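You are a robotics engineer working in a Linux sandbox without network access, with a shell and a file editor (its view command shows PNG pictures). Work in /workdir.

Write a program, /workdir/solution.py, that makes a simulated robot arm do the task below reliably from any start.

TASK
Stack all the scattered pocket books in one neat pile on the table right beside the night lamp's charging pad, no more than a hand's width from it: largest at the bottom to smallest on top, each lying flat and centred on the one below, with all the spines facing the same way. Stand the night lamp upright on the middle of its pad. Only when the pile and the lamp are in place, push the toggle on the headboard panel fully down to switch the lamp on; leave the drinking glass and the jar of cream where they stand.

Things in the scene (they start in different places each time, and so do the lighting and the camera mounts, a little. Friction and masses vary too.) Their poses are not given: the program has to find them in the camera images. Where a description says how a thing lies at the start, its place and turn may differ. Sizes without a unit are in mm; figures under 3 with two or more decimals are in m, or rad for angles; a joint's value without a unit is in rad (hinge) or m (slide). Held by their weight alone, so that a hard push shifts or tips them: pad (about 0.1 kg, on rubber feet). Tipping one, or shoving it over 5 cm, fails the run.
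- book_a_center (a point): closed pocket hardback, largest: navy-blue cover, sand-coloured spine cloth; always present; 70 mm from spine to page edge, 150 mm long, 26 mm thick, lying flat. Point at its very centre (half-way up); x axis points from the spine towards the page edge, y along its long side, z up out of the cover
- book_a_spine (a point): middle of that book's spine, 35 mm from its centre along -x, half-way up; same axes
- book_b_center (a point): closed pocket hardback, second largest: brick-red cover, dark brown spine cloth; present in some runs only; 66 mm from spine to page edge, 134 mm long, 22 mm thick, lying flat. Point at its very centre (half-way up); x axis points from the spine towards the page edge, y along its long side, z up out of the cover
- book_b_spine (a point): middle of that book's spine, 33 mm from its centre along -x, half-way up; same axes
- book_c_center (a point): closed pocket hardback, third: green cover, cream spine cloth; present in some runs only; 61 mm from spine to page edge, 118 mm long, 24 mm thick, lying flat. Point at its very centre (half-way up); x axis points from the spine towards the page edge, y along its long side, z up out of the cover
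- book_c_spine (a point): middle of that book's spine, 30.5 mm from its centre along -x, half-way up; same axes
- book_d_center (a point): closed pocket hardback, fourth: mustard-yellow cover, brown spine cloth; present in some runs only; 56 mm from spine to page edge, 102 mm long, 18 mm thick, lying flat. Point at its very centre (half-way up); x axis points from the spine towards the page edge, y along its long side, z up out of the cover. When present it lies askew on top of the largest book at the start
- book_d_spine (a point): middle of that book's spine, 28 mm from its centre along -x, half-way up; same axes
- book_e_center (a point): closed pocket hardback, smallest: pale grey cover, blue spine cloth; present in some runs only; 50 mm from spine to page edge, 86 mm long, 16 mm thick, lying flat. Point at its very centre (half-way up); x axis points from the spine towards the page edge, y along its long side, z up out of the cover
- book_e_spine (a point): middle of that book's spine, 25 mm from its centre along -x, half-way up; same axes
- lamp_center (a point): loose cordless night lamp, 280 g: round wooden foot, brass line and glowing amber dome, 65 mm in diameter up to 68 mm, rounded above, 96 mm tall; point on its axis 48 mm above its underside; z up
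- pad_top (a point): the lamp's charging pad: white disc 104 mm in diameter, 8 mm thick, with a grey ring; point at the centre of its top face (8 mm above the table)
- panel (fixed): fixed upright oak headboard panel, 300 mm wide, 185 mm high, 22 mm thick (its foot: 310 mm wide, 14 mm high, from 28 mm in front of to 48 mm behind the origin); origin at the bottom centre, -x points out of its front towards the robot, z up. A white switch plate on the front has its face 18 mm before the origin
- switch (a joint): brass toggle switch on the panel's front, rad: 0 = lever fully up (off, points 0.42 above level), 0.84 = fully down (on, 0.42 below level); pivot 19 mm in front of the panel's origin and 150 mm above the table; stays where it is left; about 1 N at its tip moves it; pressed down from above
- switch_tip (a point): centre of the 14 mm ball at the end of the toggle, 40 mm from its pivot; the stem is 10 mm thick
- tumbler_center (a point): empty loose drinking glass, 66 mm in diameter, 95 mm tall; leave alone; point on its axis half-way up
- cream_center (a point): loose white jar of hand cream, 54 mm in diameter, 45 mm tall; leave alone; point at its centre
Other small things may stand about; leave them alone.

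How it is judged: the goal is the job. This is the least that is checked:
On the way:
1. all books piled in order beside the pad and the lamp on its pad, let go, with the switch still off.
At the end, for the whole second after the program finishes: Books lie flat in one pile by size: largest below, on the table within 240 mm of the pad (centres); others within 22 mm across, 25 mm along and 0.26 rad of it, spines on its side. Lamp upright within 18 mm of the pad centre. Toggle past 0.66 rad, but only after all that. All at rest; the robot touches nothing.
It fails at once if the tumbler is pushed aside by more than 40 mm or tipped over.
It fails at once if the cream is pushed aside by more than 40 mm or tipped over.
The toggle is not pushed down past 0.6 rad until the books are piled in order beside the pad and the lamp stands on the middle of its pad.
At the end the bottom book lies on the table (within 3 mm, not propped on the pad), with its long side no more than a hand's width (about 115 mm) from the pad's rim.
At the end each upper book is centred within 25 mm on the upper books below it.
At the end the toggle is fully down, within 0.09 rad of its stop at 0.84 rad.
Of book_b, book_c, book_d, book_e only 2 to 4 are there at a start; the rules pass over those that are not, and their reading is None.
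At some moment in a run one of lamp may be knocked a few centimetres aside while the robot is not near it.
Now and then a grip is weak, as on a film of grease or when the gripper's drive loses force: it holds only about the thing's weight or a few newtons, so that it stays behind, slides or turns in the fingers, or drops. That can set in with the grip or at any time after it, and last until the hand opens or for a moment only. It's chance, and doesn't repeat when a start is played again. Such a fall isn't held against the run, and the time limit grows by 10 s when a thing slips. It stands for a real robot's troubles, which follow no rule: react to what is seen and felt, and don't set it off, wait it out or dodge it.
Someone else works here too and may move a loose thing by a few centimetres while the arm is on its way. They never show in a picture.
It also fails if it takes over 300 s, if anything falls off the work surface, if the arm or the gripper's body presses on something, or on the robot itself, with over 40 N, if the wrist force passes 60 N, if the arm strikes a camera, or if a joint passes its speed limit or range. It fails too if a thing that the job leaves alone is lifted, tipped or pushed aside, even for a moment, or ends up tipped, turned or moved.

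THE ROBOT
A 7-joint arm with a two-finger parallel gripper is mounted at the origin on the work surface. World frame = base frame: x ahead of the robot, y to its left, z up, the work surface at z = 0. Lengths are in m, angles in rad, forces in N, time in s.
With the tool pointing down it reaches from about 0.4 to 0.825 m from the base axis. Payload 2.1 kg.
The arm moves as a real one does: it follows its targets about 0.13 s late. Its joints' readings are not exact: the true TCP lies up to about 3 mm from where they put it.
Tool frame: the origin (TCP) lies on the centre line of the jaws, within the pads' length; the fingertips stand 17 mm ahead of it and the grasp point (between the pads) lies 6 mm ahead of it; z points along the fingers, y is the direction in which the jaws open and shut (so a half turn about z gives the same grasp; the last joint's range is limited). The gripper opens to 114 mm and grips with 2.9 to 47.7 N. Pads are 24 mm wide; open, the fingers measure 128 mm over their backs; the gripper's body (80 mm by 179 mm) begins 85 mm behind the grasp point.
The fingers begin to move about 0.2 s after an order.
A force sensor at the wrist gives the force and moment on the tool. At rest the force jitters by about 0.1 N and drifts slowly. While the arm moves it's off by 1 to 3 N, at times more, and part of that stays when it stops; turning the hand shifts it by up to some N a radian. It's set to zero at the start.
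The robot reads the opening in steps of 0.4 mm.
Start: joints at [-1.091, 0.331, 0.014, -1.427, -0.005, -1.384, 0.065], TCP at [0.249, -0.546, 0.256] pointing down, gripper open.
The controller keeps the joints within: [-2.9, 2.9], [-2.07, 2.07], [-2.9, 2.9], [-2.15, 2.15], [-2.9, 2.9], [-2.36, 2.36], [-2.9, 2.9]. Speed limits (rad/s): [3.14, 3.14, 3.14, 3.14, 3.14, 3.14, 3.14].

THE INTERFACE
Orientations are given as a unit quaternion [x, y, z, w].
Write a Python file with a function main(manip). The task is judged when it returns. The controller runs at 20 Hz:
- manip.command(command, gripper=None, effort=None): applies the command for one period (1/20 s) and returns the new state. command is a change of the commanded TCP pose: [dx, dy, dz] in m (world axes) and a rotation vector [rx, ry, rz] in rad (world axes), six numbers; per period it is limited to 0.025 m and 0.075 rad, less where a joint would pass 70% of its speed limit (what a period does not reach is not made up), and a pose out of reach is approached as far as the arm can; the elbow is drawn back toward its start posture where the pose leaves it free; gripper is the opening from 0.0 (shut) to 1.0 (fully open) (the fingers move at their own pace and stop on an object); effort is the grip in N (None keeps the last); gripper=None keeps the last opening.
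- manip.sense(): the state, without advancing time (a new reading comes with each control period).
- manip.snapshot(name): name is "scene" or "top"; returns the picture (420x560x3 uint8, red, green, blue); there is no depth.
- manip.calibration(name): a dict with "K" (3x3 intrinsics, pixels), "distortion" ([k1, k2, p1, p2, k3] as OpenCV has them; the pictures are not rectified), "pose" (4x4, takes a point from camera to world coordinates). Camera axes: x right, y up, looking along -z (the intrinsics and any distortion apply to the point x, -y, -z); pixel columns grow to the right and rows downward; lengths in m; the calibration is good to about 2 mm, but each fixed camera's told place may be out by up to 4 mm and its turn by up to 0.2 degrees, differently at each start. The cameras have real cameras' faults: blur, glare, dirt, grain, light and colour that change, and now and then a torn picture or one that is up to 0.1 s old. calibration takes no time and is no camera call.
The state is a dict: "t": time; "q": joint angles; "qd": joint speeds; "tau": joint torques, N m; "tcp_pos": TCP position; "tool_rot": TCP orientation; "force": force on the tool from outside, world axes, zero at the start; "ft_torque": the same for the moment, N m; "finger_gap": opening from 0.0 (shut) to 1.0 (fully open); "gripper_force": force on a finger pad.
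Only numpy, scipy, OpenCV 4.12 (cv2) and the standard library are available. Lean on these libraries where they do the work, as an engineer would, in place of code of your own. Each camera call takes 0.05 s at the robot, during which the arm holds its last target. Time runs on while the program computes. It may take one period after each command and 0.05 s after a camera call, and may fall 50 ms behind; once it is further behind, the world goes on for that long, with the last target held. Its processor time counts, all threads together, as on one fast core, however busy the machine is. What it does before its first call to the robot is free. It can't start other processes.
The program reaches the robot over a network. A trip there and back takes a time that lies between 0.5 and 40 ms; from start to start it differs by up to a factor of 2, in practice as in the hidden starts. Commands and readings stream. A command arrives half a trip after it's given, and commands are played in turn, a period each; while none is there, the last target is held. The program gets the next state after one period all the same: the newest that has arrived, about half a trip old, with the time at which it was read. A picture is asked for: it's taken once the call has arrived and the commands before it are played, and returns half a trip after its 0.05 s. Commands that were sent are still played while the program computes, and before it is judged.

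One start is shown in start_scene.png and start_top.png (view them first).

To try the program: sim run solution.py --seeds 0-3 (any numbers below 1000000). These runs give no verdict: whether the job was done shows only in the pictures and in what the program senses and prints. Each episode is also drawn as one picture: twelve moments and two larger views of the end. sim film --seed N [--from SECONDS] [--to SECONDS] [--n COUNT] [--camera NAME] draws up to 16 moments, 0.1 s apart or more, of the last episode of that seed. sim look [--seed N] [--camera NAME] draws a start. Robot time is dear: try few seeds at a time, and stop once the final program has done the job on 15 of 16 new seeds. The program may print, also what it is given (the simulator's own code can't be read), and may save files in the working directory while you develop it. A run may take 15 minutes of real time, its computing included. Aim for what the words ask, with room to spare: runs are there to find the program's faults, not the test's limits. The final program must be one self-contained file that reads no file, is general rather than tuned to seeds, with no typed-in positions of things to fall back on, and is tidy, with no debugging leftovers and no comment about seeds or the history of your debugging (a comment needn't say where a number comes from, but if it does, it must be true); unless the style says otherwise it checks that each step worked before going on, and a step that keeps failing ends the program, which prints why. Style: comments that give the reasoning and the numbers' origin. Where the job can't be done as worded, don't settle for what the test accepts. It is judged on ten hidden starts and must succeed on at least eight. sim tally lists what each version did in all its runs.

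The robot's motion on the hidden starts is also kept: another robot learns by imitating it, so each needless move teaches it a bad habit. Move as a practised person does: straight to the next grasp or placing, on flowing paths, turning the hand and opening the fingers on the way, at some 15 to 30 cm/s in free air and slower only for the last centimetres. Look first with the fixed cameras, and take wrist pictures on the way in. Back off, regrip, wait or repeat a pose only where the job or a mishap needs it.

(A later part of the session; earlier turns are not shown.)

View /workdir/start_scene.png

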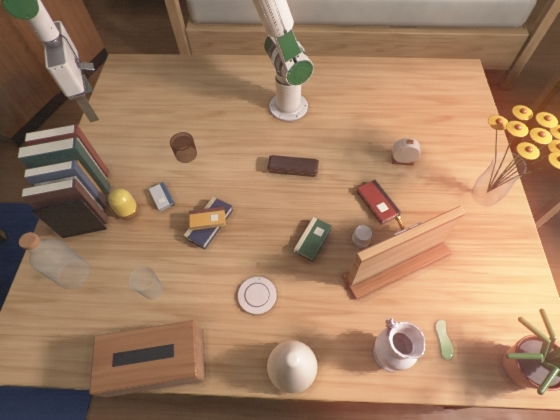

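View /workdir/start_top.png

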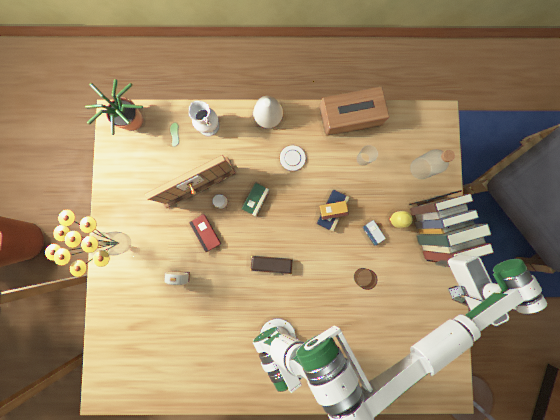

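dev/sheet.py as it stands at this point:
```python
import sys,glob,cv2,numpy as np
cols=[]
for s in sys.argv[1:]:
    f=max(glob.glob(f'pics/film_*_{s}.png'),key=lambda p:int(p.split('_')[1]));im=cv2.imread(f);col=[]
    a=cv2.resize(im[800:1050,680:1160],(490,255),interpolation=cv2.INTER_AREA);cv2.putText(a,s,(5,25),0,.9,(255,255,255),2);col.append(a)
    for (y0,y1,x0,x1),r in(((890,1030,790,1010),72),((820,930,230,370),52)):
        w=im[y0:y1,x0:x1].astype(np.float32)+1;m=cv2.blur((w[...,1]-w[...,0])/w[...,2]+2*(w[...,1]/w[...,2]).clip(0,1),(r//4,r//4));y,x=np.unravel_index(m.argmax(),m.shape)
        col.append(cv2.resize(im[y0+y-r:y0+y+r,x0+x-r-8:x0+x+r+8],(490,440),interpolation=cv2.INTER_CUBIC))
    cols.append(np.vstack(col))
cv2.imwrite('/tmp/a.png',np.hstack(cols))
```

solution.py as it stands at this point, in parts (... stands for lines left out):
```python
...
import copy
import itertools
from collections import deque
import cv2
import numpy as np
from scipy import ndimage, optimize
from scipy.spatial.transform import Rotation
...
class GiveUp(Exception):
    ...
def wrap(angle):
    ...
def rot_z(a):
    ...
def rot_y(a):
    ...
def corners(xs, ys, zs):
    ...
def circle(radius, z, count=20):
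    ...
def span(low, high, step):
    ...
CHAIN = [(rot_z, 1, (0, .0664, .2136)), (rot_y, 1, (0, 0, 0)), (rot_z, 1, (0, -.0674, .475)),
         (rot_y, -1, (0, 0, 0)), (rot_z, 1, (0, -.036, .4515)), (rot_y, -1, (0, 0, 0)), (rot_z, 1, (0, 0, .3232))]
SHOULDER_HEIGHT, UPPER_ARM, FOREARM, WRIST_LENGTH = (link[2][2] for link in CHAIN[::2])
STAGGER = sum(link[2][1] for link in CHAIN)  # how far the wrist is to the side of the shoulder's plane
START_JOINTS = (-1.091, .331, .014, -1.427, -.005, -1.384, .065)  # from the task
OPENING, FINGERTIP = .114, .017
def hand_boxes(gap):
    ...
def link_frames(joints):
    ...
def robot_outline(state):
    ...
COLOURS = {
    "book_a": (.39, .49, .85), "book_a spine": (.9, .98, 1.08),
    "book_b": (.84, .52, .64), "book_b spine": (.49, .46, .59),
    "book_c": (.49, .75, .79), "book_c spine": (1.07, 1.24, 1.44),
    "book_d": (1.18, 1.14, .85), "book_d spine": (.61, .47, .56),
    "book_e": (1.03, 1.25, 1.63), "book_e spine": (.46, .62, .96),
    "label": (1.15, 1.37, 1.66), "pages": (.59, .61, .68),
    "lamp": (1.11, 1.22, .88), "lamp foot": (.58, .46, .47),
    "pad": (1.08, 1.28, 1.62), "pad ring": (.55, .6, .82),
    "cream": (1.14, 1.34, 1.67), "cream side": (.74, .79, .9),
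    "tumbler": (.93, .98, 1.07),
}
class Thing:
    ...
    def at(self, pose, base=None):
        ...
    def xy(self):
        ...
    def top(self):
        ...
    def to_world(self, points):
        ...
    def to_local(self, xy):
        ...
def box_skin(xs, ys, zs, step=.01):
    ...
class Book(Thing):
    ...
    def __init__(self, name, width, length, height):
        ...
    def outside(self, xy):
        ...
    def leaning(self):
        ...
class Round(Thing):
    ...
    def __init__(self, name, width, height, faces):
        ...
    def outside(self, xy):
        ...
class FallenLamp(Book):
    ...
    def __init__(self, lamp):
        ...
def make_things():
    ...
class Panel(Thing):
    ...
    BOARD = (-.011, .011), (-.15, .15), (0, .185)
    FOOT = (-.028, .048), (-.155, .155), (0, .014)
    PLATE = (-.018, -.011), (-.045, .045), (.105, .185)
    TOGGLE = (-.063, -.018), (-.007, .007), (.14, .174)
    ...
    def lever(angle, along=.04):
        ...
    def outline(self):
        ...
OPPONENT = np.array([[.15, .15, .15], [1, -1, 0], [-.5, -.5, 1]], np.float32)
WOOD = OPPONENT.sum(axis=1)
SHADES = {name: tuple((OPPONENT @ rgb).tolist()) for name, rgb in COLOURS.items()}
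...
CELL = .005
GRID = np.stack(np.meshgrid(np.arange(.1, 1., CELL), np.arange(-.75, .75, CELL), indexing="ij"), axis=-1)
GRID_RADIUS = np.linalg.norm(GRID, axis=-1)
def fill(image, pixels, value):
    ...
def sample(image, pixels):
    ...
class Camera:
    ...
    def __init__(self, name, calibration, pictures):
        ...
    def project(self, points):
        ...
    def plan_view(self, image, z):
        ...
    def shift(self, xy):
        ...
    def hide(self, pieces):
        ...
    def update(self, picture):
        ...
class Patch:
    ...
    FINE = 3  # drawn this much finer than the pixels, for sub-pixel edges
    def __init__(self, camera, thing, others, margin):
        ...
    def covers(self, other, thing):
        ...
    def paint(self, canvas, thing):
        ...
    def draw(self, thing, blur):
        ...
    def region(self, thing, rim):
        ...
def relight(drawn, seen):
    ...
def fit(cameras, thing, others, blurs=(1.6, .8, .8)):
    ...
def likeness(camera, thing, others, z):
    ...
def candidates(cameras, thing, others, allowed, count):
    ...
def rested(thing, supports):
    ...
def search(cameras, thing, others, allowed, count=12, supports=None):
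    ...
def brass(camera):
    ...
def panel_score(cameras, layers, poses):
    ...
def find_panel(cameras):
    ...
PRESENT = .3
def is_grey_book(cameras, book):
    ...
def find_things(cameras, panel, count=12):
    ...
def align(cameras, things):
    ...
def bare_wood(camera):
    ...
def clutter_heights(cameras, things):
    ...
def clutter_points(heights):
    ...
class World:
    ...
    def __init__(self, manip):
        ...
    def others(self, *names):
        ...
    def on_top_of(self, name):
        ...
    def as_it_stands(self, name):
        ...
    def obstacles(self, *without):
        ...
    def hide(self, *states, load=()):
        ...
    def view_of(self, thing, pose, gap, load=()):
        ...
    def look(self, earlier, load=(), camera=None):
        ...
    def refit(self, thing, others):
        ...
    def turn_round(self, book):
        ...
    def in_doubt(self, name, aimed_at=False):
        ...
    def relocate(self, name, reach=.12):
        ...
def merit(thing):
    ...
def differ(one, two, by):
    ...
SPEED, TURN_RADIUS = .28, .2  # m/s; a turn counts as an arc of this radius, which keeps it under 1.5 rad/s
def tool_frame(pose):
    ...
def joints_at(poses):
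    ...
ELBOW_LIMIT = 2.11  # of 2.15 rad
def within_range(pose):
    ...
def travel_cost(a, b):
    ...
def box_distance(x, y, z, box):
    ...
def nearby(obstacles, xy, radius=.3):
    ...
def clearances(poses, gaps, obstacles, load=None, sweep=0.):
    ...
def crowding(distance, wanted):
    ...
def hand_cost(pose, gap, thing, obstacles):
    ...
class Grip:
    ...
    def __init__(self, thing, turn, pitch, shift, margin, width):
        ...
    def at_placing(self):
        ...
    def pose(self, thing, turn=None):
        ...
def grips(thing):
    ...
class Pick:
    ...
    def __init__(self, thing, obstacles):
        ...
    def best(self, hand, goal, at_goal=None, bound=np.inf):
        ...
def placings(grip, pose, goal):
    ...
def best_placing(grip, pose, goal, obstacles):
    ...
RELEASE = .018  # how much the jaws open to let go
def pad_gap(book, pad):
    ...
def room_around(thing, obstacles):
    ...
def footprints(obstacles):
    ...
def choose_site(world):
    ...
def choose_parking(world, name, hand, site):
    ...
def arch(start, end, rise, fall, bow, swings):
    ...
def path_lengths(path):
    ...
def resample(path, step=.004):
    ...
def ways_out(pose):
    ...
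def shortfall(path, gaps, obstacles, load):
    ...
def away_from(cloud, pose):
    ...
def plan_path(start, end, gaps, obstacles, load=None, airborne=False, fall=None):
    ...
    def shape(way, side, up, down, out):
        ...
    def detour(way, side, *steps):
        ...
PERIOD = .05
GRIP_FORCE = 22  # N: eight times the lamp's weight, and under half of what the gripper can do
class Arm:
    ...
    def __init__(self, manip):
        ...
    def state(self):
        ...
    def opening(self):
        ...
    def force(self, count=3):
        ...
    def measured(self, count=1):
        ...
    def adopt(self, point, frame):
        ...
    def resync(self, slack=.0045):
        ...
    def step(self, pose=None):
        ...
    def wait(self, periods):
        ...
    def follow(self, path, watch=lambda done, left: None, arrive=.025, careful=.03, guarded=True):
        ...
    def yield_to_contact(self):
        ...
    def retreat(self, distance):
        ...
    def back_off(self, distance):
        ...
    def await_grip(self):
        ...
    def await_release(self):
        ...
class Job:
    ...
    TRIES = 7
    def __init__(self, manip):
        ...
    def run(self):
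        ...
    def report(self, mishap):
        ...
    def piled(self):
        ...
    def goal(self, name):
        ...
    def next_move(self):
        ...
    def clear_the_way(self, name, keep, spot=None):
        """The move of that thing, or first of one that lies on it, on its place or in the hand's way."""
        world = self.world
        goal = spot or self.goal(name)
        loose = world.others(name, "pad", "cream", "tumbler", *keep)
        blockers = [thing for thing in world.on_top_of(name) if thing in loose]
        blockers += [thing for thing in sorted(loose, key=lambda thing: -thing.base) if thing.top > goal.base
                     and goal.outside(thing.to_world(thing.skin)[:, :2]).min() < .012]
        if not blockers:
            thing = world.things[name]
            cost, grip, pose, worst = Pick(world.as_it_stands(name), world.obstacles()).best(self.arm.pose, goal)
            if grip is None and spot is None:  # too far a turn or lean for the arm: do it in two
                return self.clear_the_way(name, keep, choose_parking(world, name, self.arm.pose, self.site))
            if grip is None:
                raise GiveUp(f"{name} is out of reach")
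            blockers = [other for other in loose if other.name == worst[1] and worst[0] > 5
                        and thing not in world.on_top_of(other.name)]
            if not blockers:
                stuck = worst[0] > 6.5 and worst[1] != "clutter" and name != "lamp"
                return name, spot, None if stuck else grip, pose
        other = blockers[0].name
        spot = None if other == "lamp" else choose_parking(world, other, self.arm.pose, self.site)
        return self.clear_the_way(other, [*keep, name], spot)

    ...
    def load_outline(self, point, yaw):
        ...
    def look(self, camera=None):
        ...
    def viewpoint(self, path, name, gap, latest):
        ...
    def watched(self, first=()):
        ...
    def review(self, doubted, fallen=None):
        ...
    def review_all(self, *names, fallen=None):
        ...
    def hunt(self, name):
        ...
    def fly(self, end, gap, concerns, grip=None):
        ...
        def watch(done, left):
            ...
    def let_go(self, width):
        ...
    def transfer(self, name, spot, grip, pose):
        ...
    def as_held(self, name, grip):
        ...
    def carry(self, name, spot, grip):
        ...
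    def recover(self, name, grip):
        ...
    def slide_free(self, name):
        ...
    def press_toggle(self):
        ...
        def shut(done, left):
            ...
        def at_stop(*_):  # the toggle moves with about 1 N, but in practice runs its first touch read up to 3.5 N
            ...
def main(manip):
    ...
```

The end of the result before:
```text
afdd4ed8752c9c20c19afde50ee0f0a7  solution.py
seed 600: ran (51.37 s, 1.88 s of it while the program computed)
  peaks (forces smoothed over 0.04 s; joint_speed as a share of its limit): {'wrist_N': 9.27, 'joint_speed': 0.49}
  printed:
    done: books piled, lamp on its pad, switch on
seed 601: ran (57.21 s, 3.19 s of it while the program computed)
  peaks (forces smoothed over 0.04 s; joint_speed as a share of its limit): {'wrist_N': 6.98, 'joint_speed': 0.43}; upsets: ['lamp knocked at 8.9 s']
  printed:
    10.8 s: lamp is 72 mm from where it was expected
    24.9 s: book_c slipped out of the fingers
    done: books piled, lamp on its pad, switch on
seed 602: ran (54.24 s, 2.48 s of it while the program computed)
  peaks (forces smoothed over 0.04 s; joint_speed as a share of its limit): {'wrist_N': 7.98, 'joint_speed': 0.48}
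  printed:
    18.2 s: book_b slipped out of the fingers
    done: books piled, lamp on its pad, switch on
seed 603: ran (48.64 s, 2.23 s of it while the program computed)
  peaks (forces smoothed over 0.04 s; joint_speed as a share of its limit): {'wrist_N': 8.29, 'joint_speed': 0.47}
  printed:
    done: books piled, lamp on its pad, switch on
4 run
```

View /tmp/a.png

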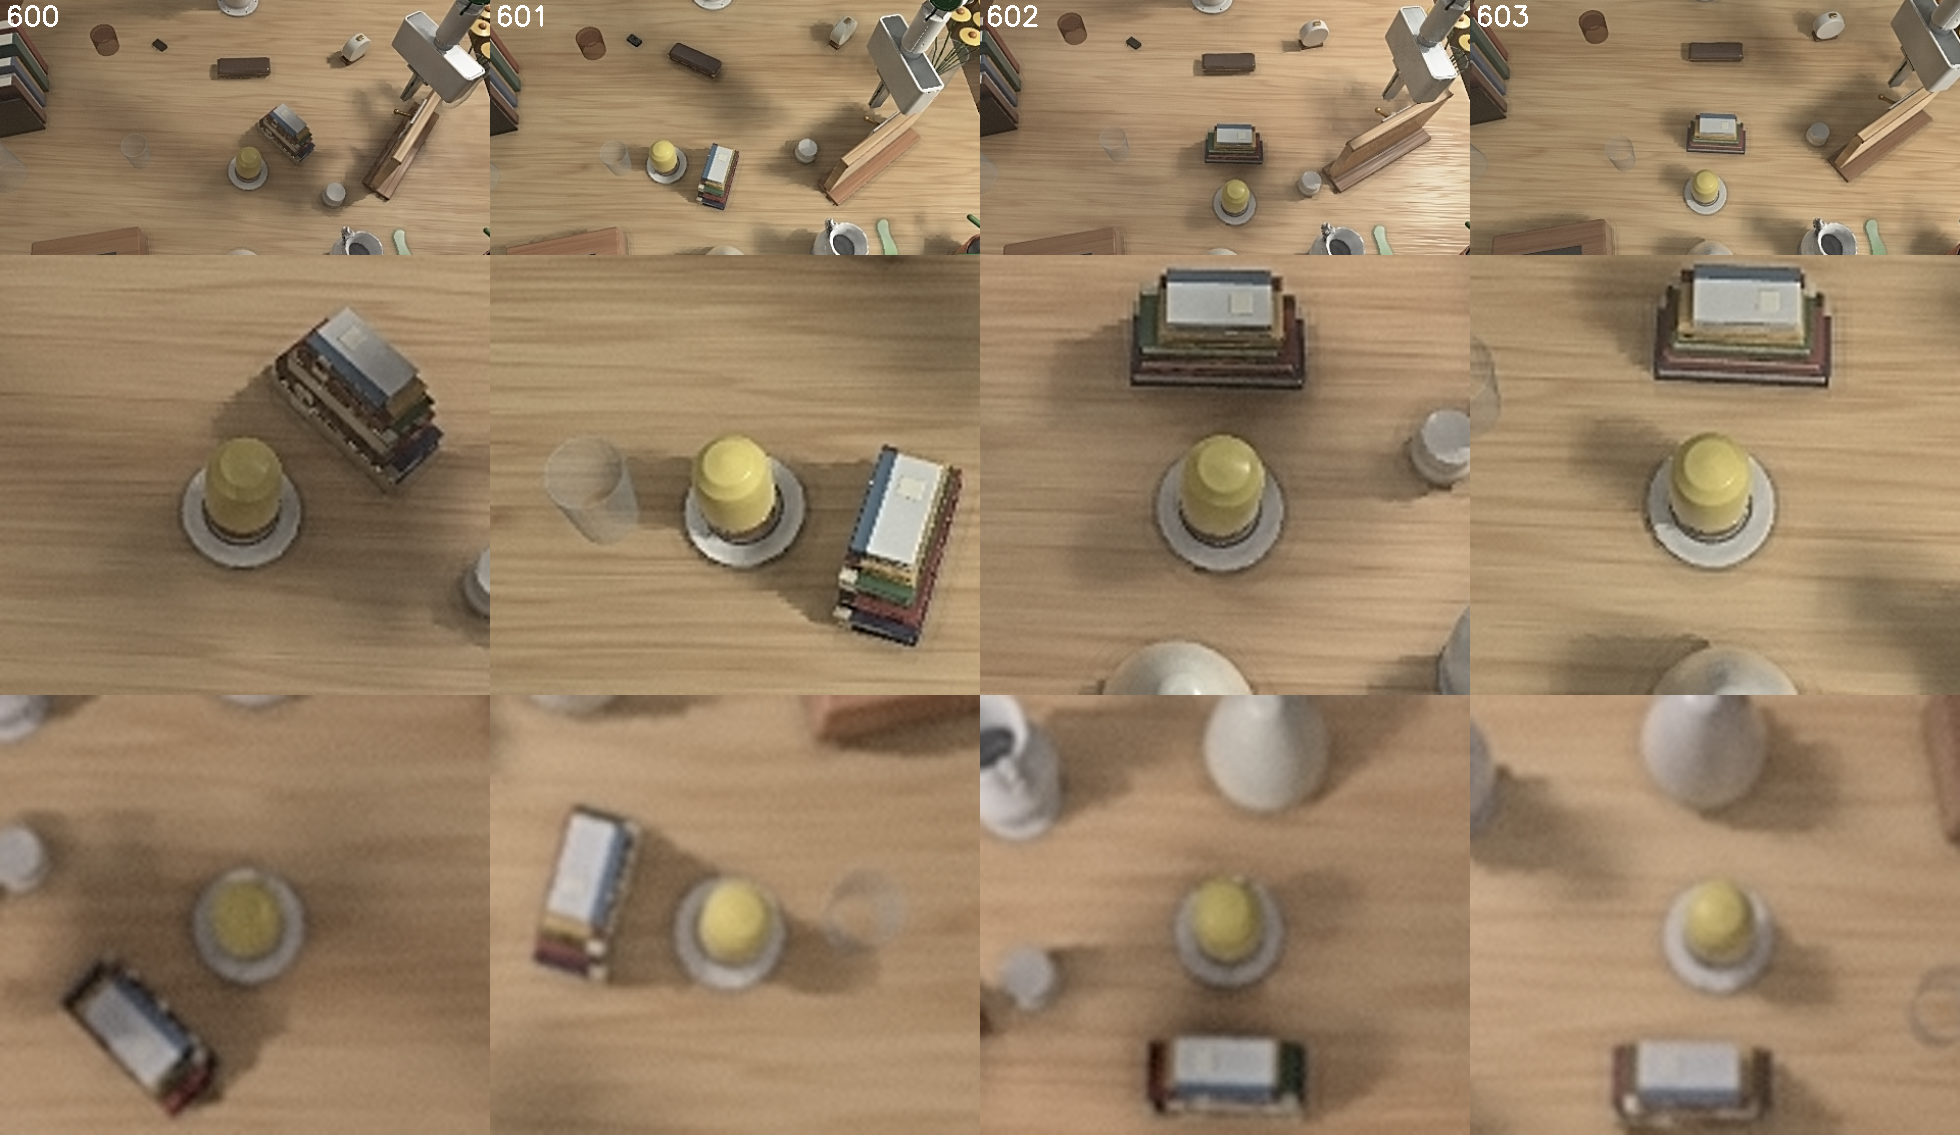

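```bash
cd /workdir; export OMP_NUM_THREADS=1; sim run solution.py --seeds 604-607 | grep -v drawn;  python3 dev/sheet.py 604 605 606 607
```

View /tmp/a.png

```text
seed 604: ran (43.96 s, 2.01 s of it while the program computed)
  peaks (forces smoothed over 0.04 s; joint_speed as a share of its limit): {'wrist_N': 9.61, 'joint_speed': 0.43}; upsets: ['pad was moved 19 mm at 6.4 s']
  printed:
    7.4 s: pad is 19 mm from where it was expected
    13.3 s: book_b slipped out of the fingers
    14.4 s: book_b is 32 mm from where it was expected
    done: books piled, lamp on its pad, switch on
seed 605: ran (32.78 s, 1.57 s of it while the program computed)
  peaks (forces smoothed over 0.04 s; joint_speed as a share of its limit): {'wrist_N': 9.99, 'joint_speed': 0.41}
  printed:
    done: books piled, lamp on its pad, switch on
seed 606: ran (54.18 s, 2.99 s of it while the program computed)
  peaks (forces smoothed over 0.04 s; joint_speed as a share of its limit): {'wrist_N': 8.22, 'joint_speed': 0.53}; upsets: ['pad was moved 31 mm at 13.2 s', 'lamp knocked at 37.5 s']
  printed:
    14.1 s: pad is 31 mm from where it was expected
    38.3 s: lamp is 42 mm from where it was expected
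    done: books piled, lamp on its pad, switch on
seed 607: ran (47.68 s, 2.3 s of it while the program computed)
  peaks (forces smoothed over 0.04 s; joint_speed as a share of its limit): {'wrist_N': 7.95, 'joint_speed': 0.46}; upsets: ['pad was moved 21 mm at 11.6 s']
  printed:
    12.4 s: pad is 18 mm from where it was expected
    done: books piled, lamp on its pad, switch on
4 run
```

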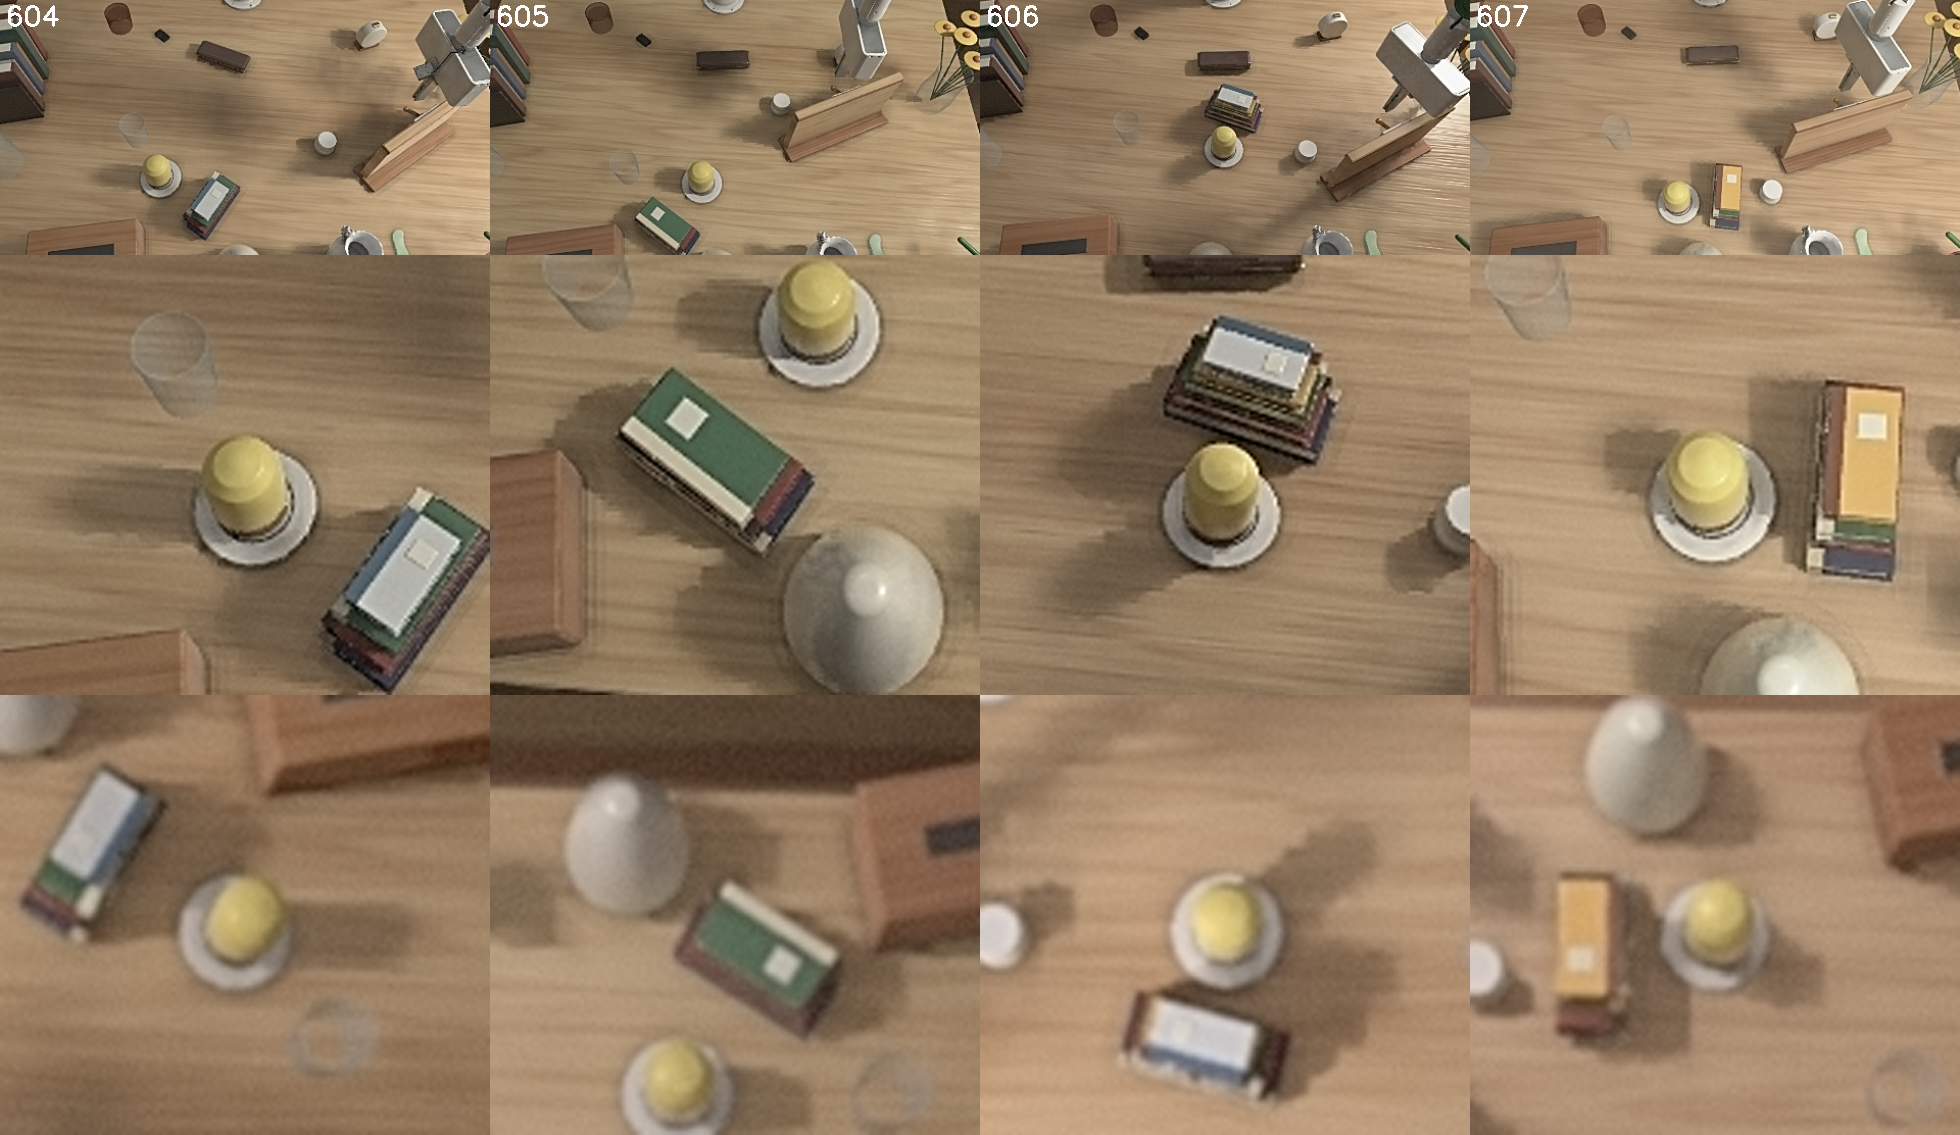

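```bash
cd /workdir; export OMP_NUM_THREADS=1; sim run solution.py --seeds 608-611 | grep -v drawn;  python3 dev/sheet.py 608 609 610 611; sim tally | tail -1
```

View /tmp/a.png

```text
seed 608: ran (42.86 s, 1.95 s of it while the program computed)
  peaks (forces smoothed over 0.04 s; joint_speed as a share of its limit): {'wrist_N': 13.53, 'joint_speed': 0.44}; upsets: ['pad was moved 16 mm at 12.9 s']
  printed:
    13.4 s: pad is 14 mm from where it was expected
    done: books piled, lamp on its pad, switch on
seed 609: ran (52.58 s, 2.04 s of it while the program computed)
  peaks (forces smoothed over 0.04 s; joint_speed as a share of its limit): {'wrist_N': 9.47, 'joint_speed': 0.38}; upsets: ['pad was moved 28 mm at 7.3 s', 'lamp knocked at 36.0 s']
  printed:
    10.7 s: pad is 28 mm from where it was expected
    11.4 s: book_a slipped out of the fingers
    37.9 s: lamp is 71 mm from where it was expected
    done: books piled, lamp on its pad, switch on
seed 610: ran (54.68 s, 2.66 s of it while the program computed)
  peaks (forces smoothed over 0.04 s; joint_speed as a share of its limit): {'wrist_N': 10.27, 'joint_speed': 0.46}
  printed:
    done: books piled, lamp on its pad, switch on
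seed 611: ran (45.1 s, 2.16 s of it while the program computed)
  peaks (forces smoothed over 0.04 s; joint_speed as a share of its limit): {'wrist_N': 8.05, 'joint_speed': 0.33}; upsets: ['lamp knocked at 20.2 s']
  printed:
    24.2 s: lamp is 66 mm from where it was expected
    done: books piled, lamp on its pad, switch on
4 run
version 24, solution.py as it stands: 12 runs, on seeds 600-611; peak wrist force 14 N, highest fall 12 mm, largest shift of a thing to be left alone 0 mm
```

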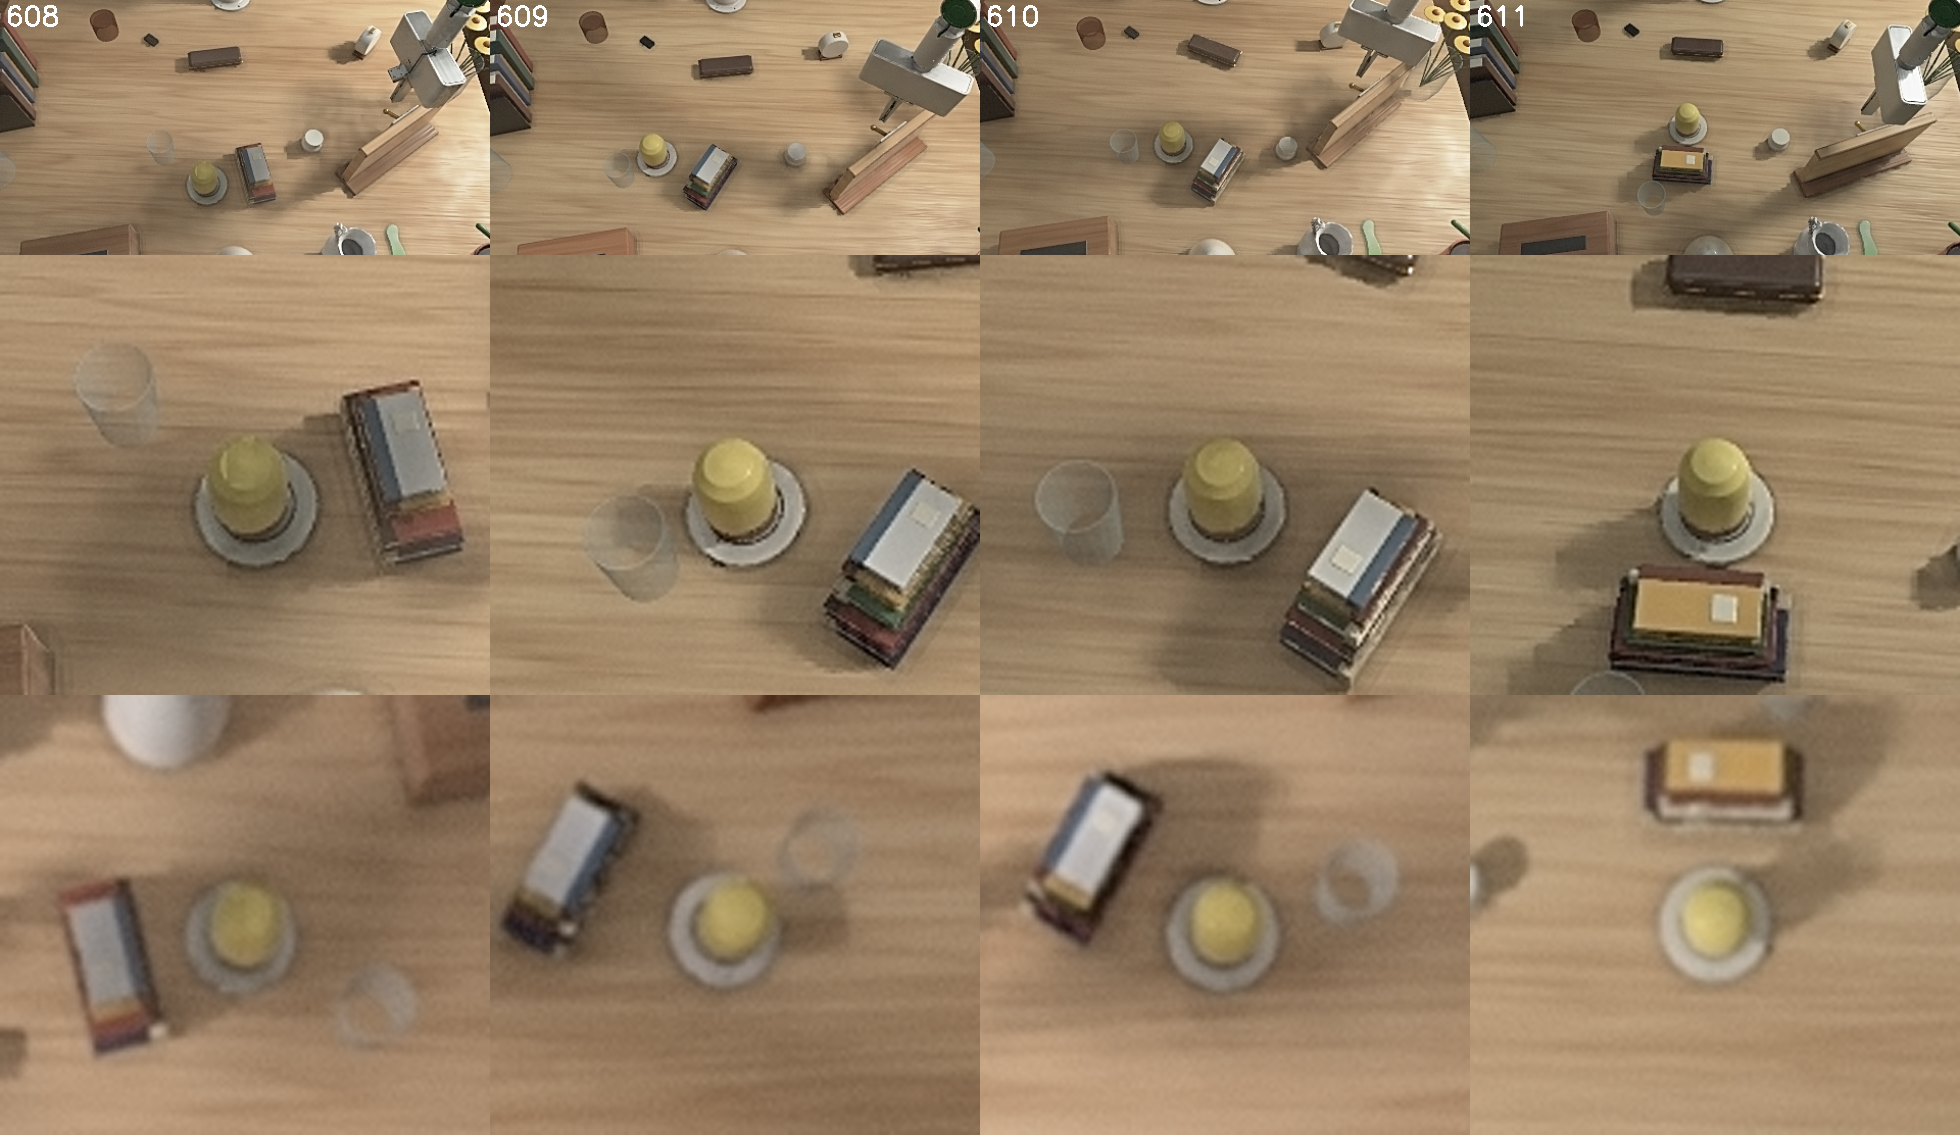

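```bash
cd /workdir; export OMP_NUM_THREADS=1; sim run solution.py --seeds 612-615 | grep -v drawn;  python3 dev/sheet.py 612 613 614 615; sim tally | tail -8; md5sum solution.py; grep -nE "TRACE|seed|pickle|open\(|debug" solution.py; wc -l solution.py; python3 - <<'EOF'
import ast,re,collections
s=open('solution.py').read();c=collections.Counter(re.findall(r'\w+',s));t=ast.parse(s)
print({n.name for n in ast.walk(t) if isinstance(n,(ast.FunctionDef,ast.ClassDef)) and c[n.name]<2}|{n.id for n in ast.walk(t) if isinstance(n,ast.Name) and isinstance(n.ctx,ast.Store) and c[n.id]<2})
for f in ast.walk(t):
    if isinstance(f,ast.FunctionDef):
        st={n.id for n in ast.walk(f) if isinstance(n,ast.Name) and isinstance(n.ctx,ast.Store)};ld={n.id for n in ast.walk(f) if isinstance(n,ast.Name) and isinstance(n.ctx,ast.Load)}
        if st-ld-{'_'}: print(f.name,st-ld)
EOF
```

View /tmp/a.png

```text
seed 612: ran (56.55 s, 2.43 s of it while the program computed)
  peaks (forces smoothed over 0.04 s; joint_speed as a share of its limit): {'wrist_N': 7.12, 'joint_speed': 0.34}
  printed:
    28.6 s: book_d slipped out of the fingers
    done: books piled, lamp on its pad, switch on
seed 613: ran (49.38 s, 2.13 s of it while the program computed)
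  peaks (forces smoothed over 0.04 s; joint_speed as a share of its limit): {'wrist_N': 8.45, 'joint_speed': 0.52}
  printed:
    done: books piled, lamp on its pad, switch on
seed 614: ran (55.45 s, 2.41 s of it while the program computed)
  peaks (forces smoothed over 0.04 s; joint_speed as a share of its limit): {'wrist_N': 8.64, 'joint_speed': 0.54}; upsets: ['lamp knocked at 47.5 s']
  printed:
    22.1 s: book_c slipped out of the fingers
    49.0 s: lamp is 70 mm from where it was expected
    done: books piled, lamp on its pad, switch on
seed 615: ran (39.63 s, 2.19 s of it while the program computed)
  peaks (forces smoothed over 0.04 s; joint_speed as a share of its limit): {'wrist_N': 7.39, 'joint_speed': 0.36}; upsets: ['pad was moved 25 mm at 4.3 s', 'lamp knocked at 25.8 s']
  printed:
    5.5 s: pad is 25 mm from where it was expected
    28.4 s: lamp is 40 mm from where it was expected
    done: books piled, lamp on its pad, switch on
4 run
version 17, solution.py: 4 runs, on seeds 300-303; peak wrist force 10 N, highest fall 0 mm, largest shift of a thing to be left alone 0 mm
version 18, dev/dbg.py: 1 runs, on seeds 302; peak wrist force 9 N, highest fall 0 mm, largest shift of a thing to be left alone 0 mm
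version 19, solution.py: 10 runs, on seeds 400-409; peak wrist force 19 N, highest fall 20 mm, largest shift of a thing to be left alone 0 mm
version 20, dev/dbg.py: 2 runs, on seeds 405-406; peak wrist force 8 N, highest fall 1 mm, largest shift of a thing to be left alone 0 mm
version 21, dev/dbg.py: 3 runs, on seeds 400,405-406; peak wrist force 13 N, highest fall 1 mm, largest shift of a thing to be left alone 0 mm
version 22, solution.py: 6 runs, on seeds 500-505; peak wrist force 13 N, highest fall 0 mm, largest shift of a thing to be left alone 0 mm
version 23, dev/dbg.py: 3 runs, on seeds 406,501,504; peak wrist force 13 N, highest fall 0 mm, largest shift of a thing to be left alone 0 mm
version 24, solution.py as it stands: 16 runs, on seeds 600-615; peak wrist force 14 N, highest fall 12 mm, largest shift of a thing to be left alone 0 mm
afdd4ed8752c9c20c19afde50ee0f0a7  solution.py
1836 solution.py
set()
clear_the_way {'cost'}
```

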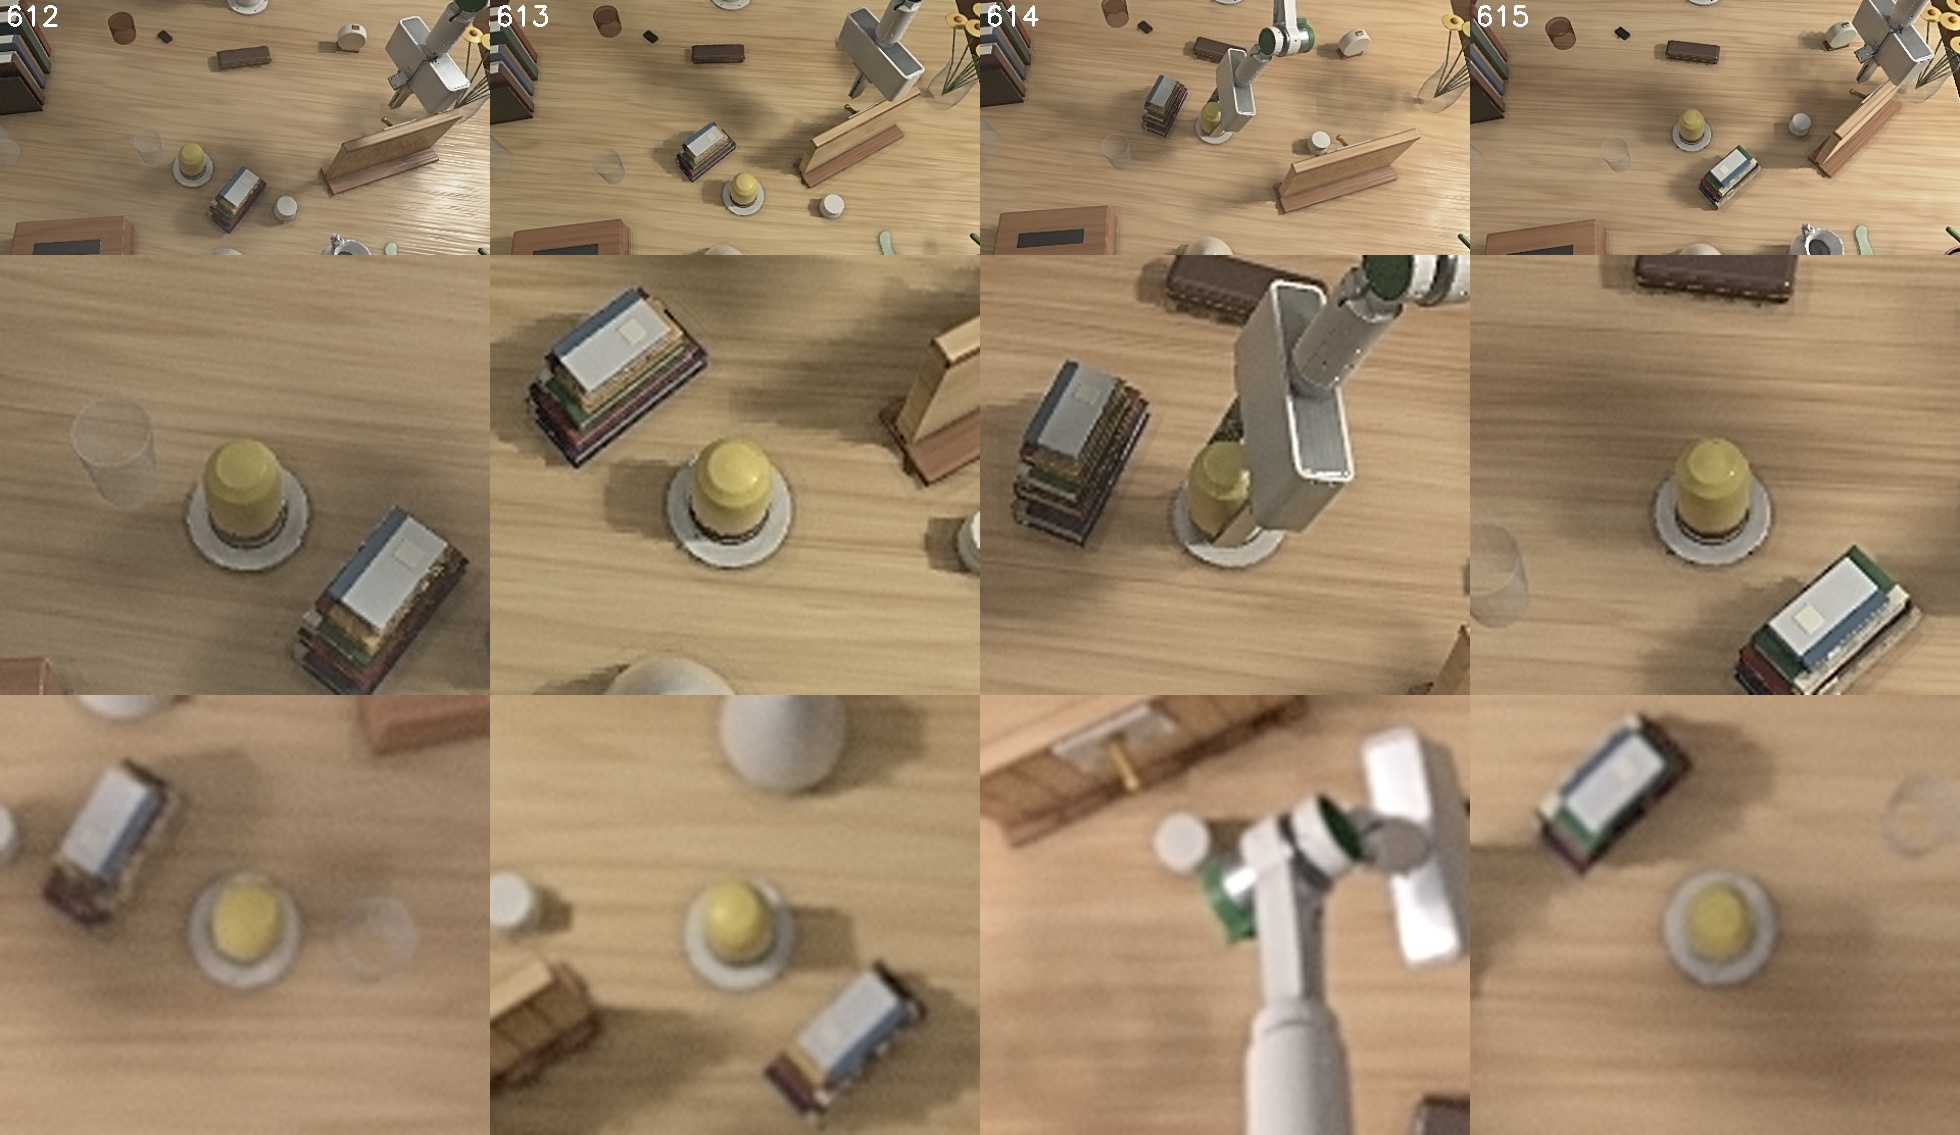

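Call bash:
```json
{"restart": true}
```

```bash
cd /workdir; export OMP_NUM_THREADS=1; md5sum solution.py; cp solution.py dev/solution_v24.py
sed -i 's/            cost, grip, pose, worst = Pick(/            _, grip, pose, worst = Pick(/' solution.py
diff dev/solution_v24.py solution.py; python3 -c "import solution; print('imports ok')"; grep -nE "TRACE|seed|pickle|open\(|debug" solution.py; grep -nE "^(import|from) " solution.py
timeout 60 sim film --seed 614 --from 47.2 --to 48.7 --n 16 --camera scene; cp "$(ls -t pics/part_*_614.png | head -1)" /tmp/f.png
timeout 200 sim run solution.py --seeds 605; python3 dev/sheet.py 605
```

View /tmp/f.png

View /tmp/a.png

```text
afdd4ed8752c9c20c19afde50ee0f0a7  solution.py
1505c1505
<             cost, grip, pose, worst = Pick(world.as_it_stands(name), world.obstacles()).best(self.arm.pose, goal)
---
>             _, grip, pose, worst = Pick(world.as_it_stands(name), world.obstacles()).best(self.arm.pose, goal)
imports ok
11:import copy
12:import itertools
13:from collections import deque
15:import cv2
16:import numpy as np
17:from scipy import ndimage, optimize
18:from scipy.spatial.transform import Rotation
picture: /workdir/pics/part_5_614.png
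seed 605: ran (32.13 s, 1.02 s of it while the program computed)
  peaks (forces smoothed over 0.04 s; joint_speed as a share of its limit): {'wrist_N': 9.96, 'joint_speed': 0.41}
  printed:
    done: books piled, lamp on its pad, switch on
seed 605 drawn, picture: /workdir/pics/film_180_605.png
1 run
```

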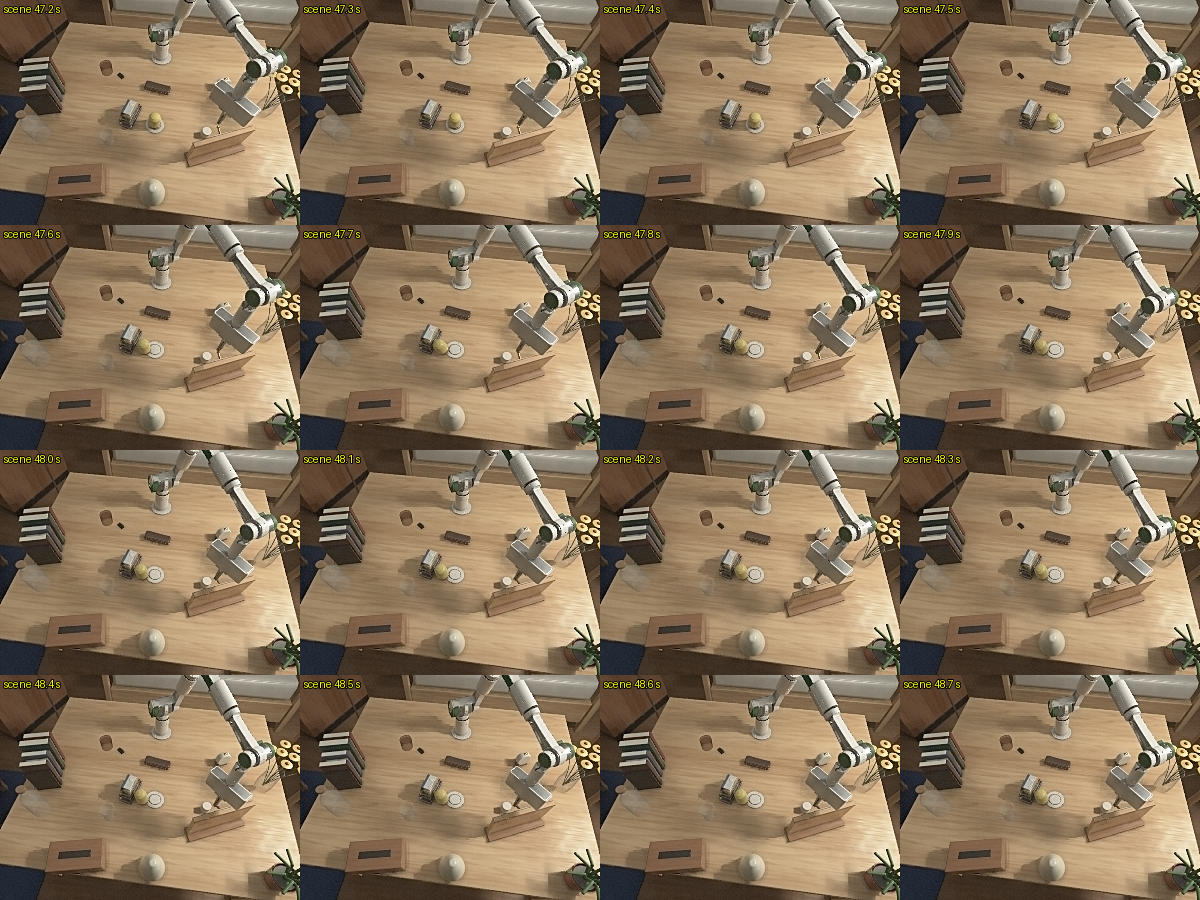

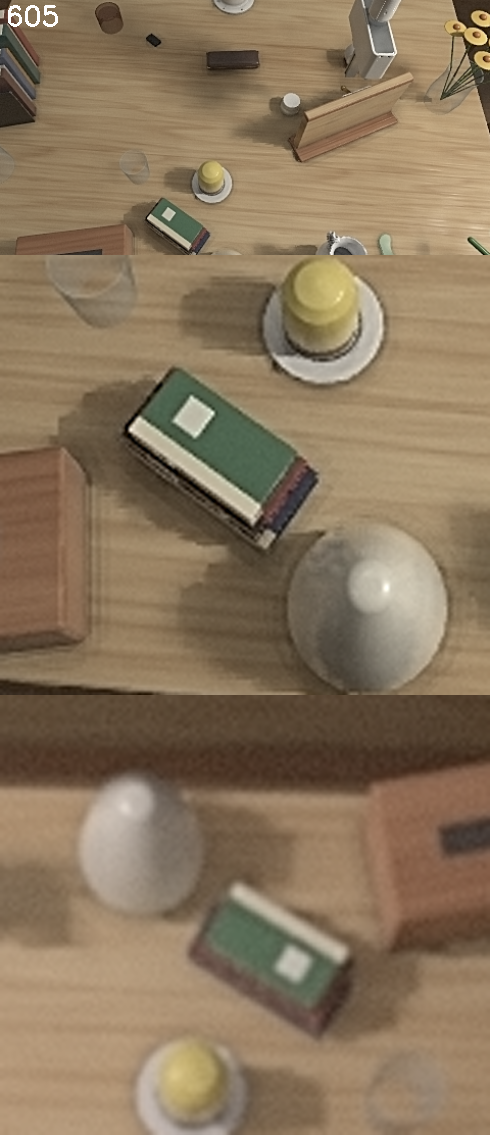

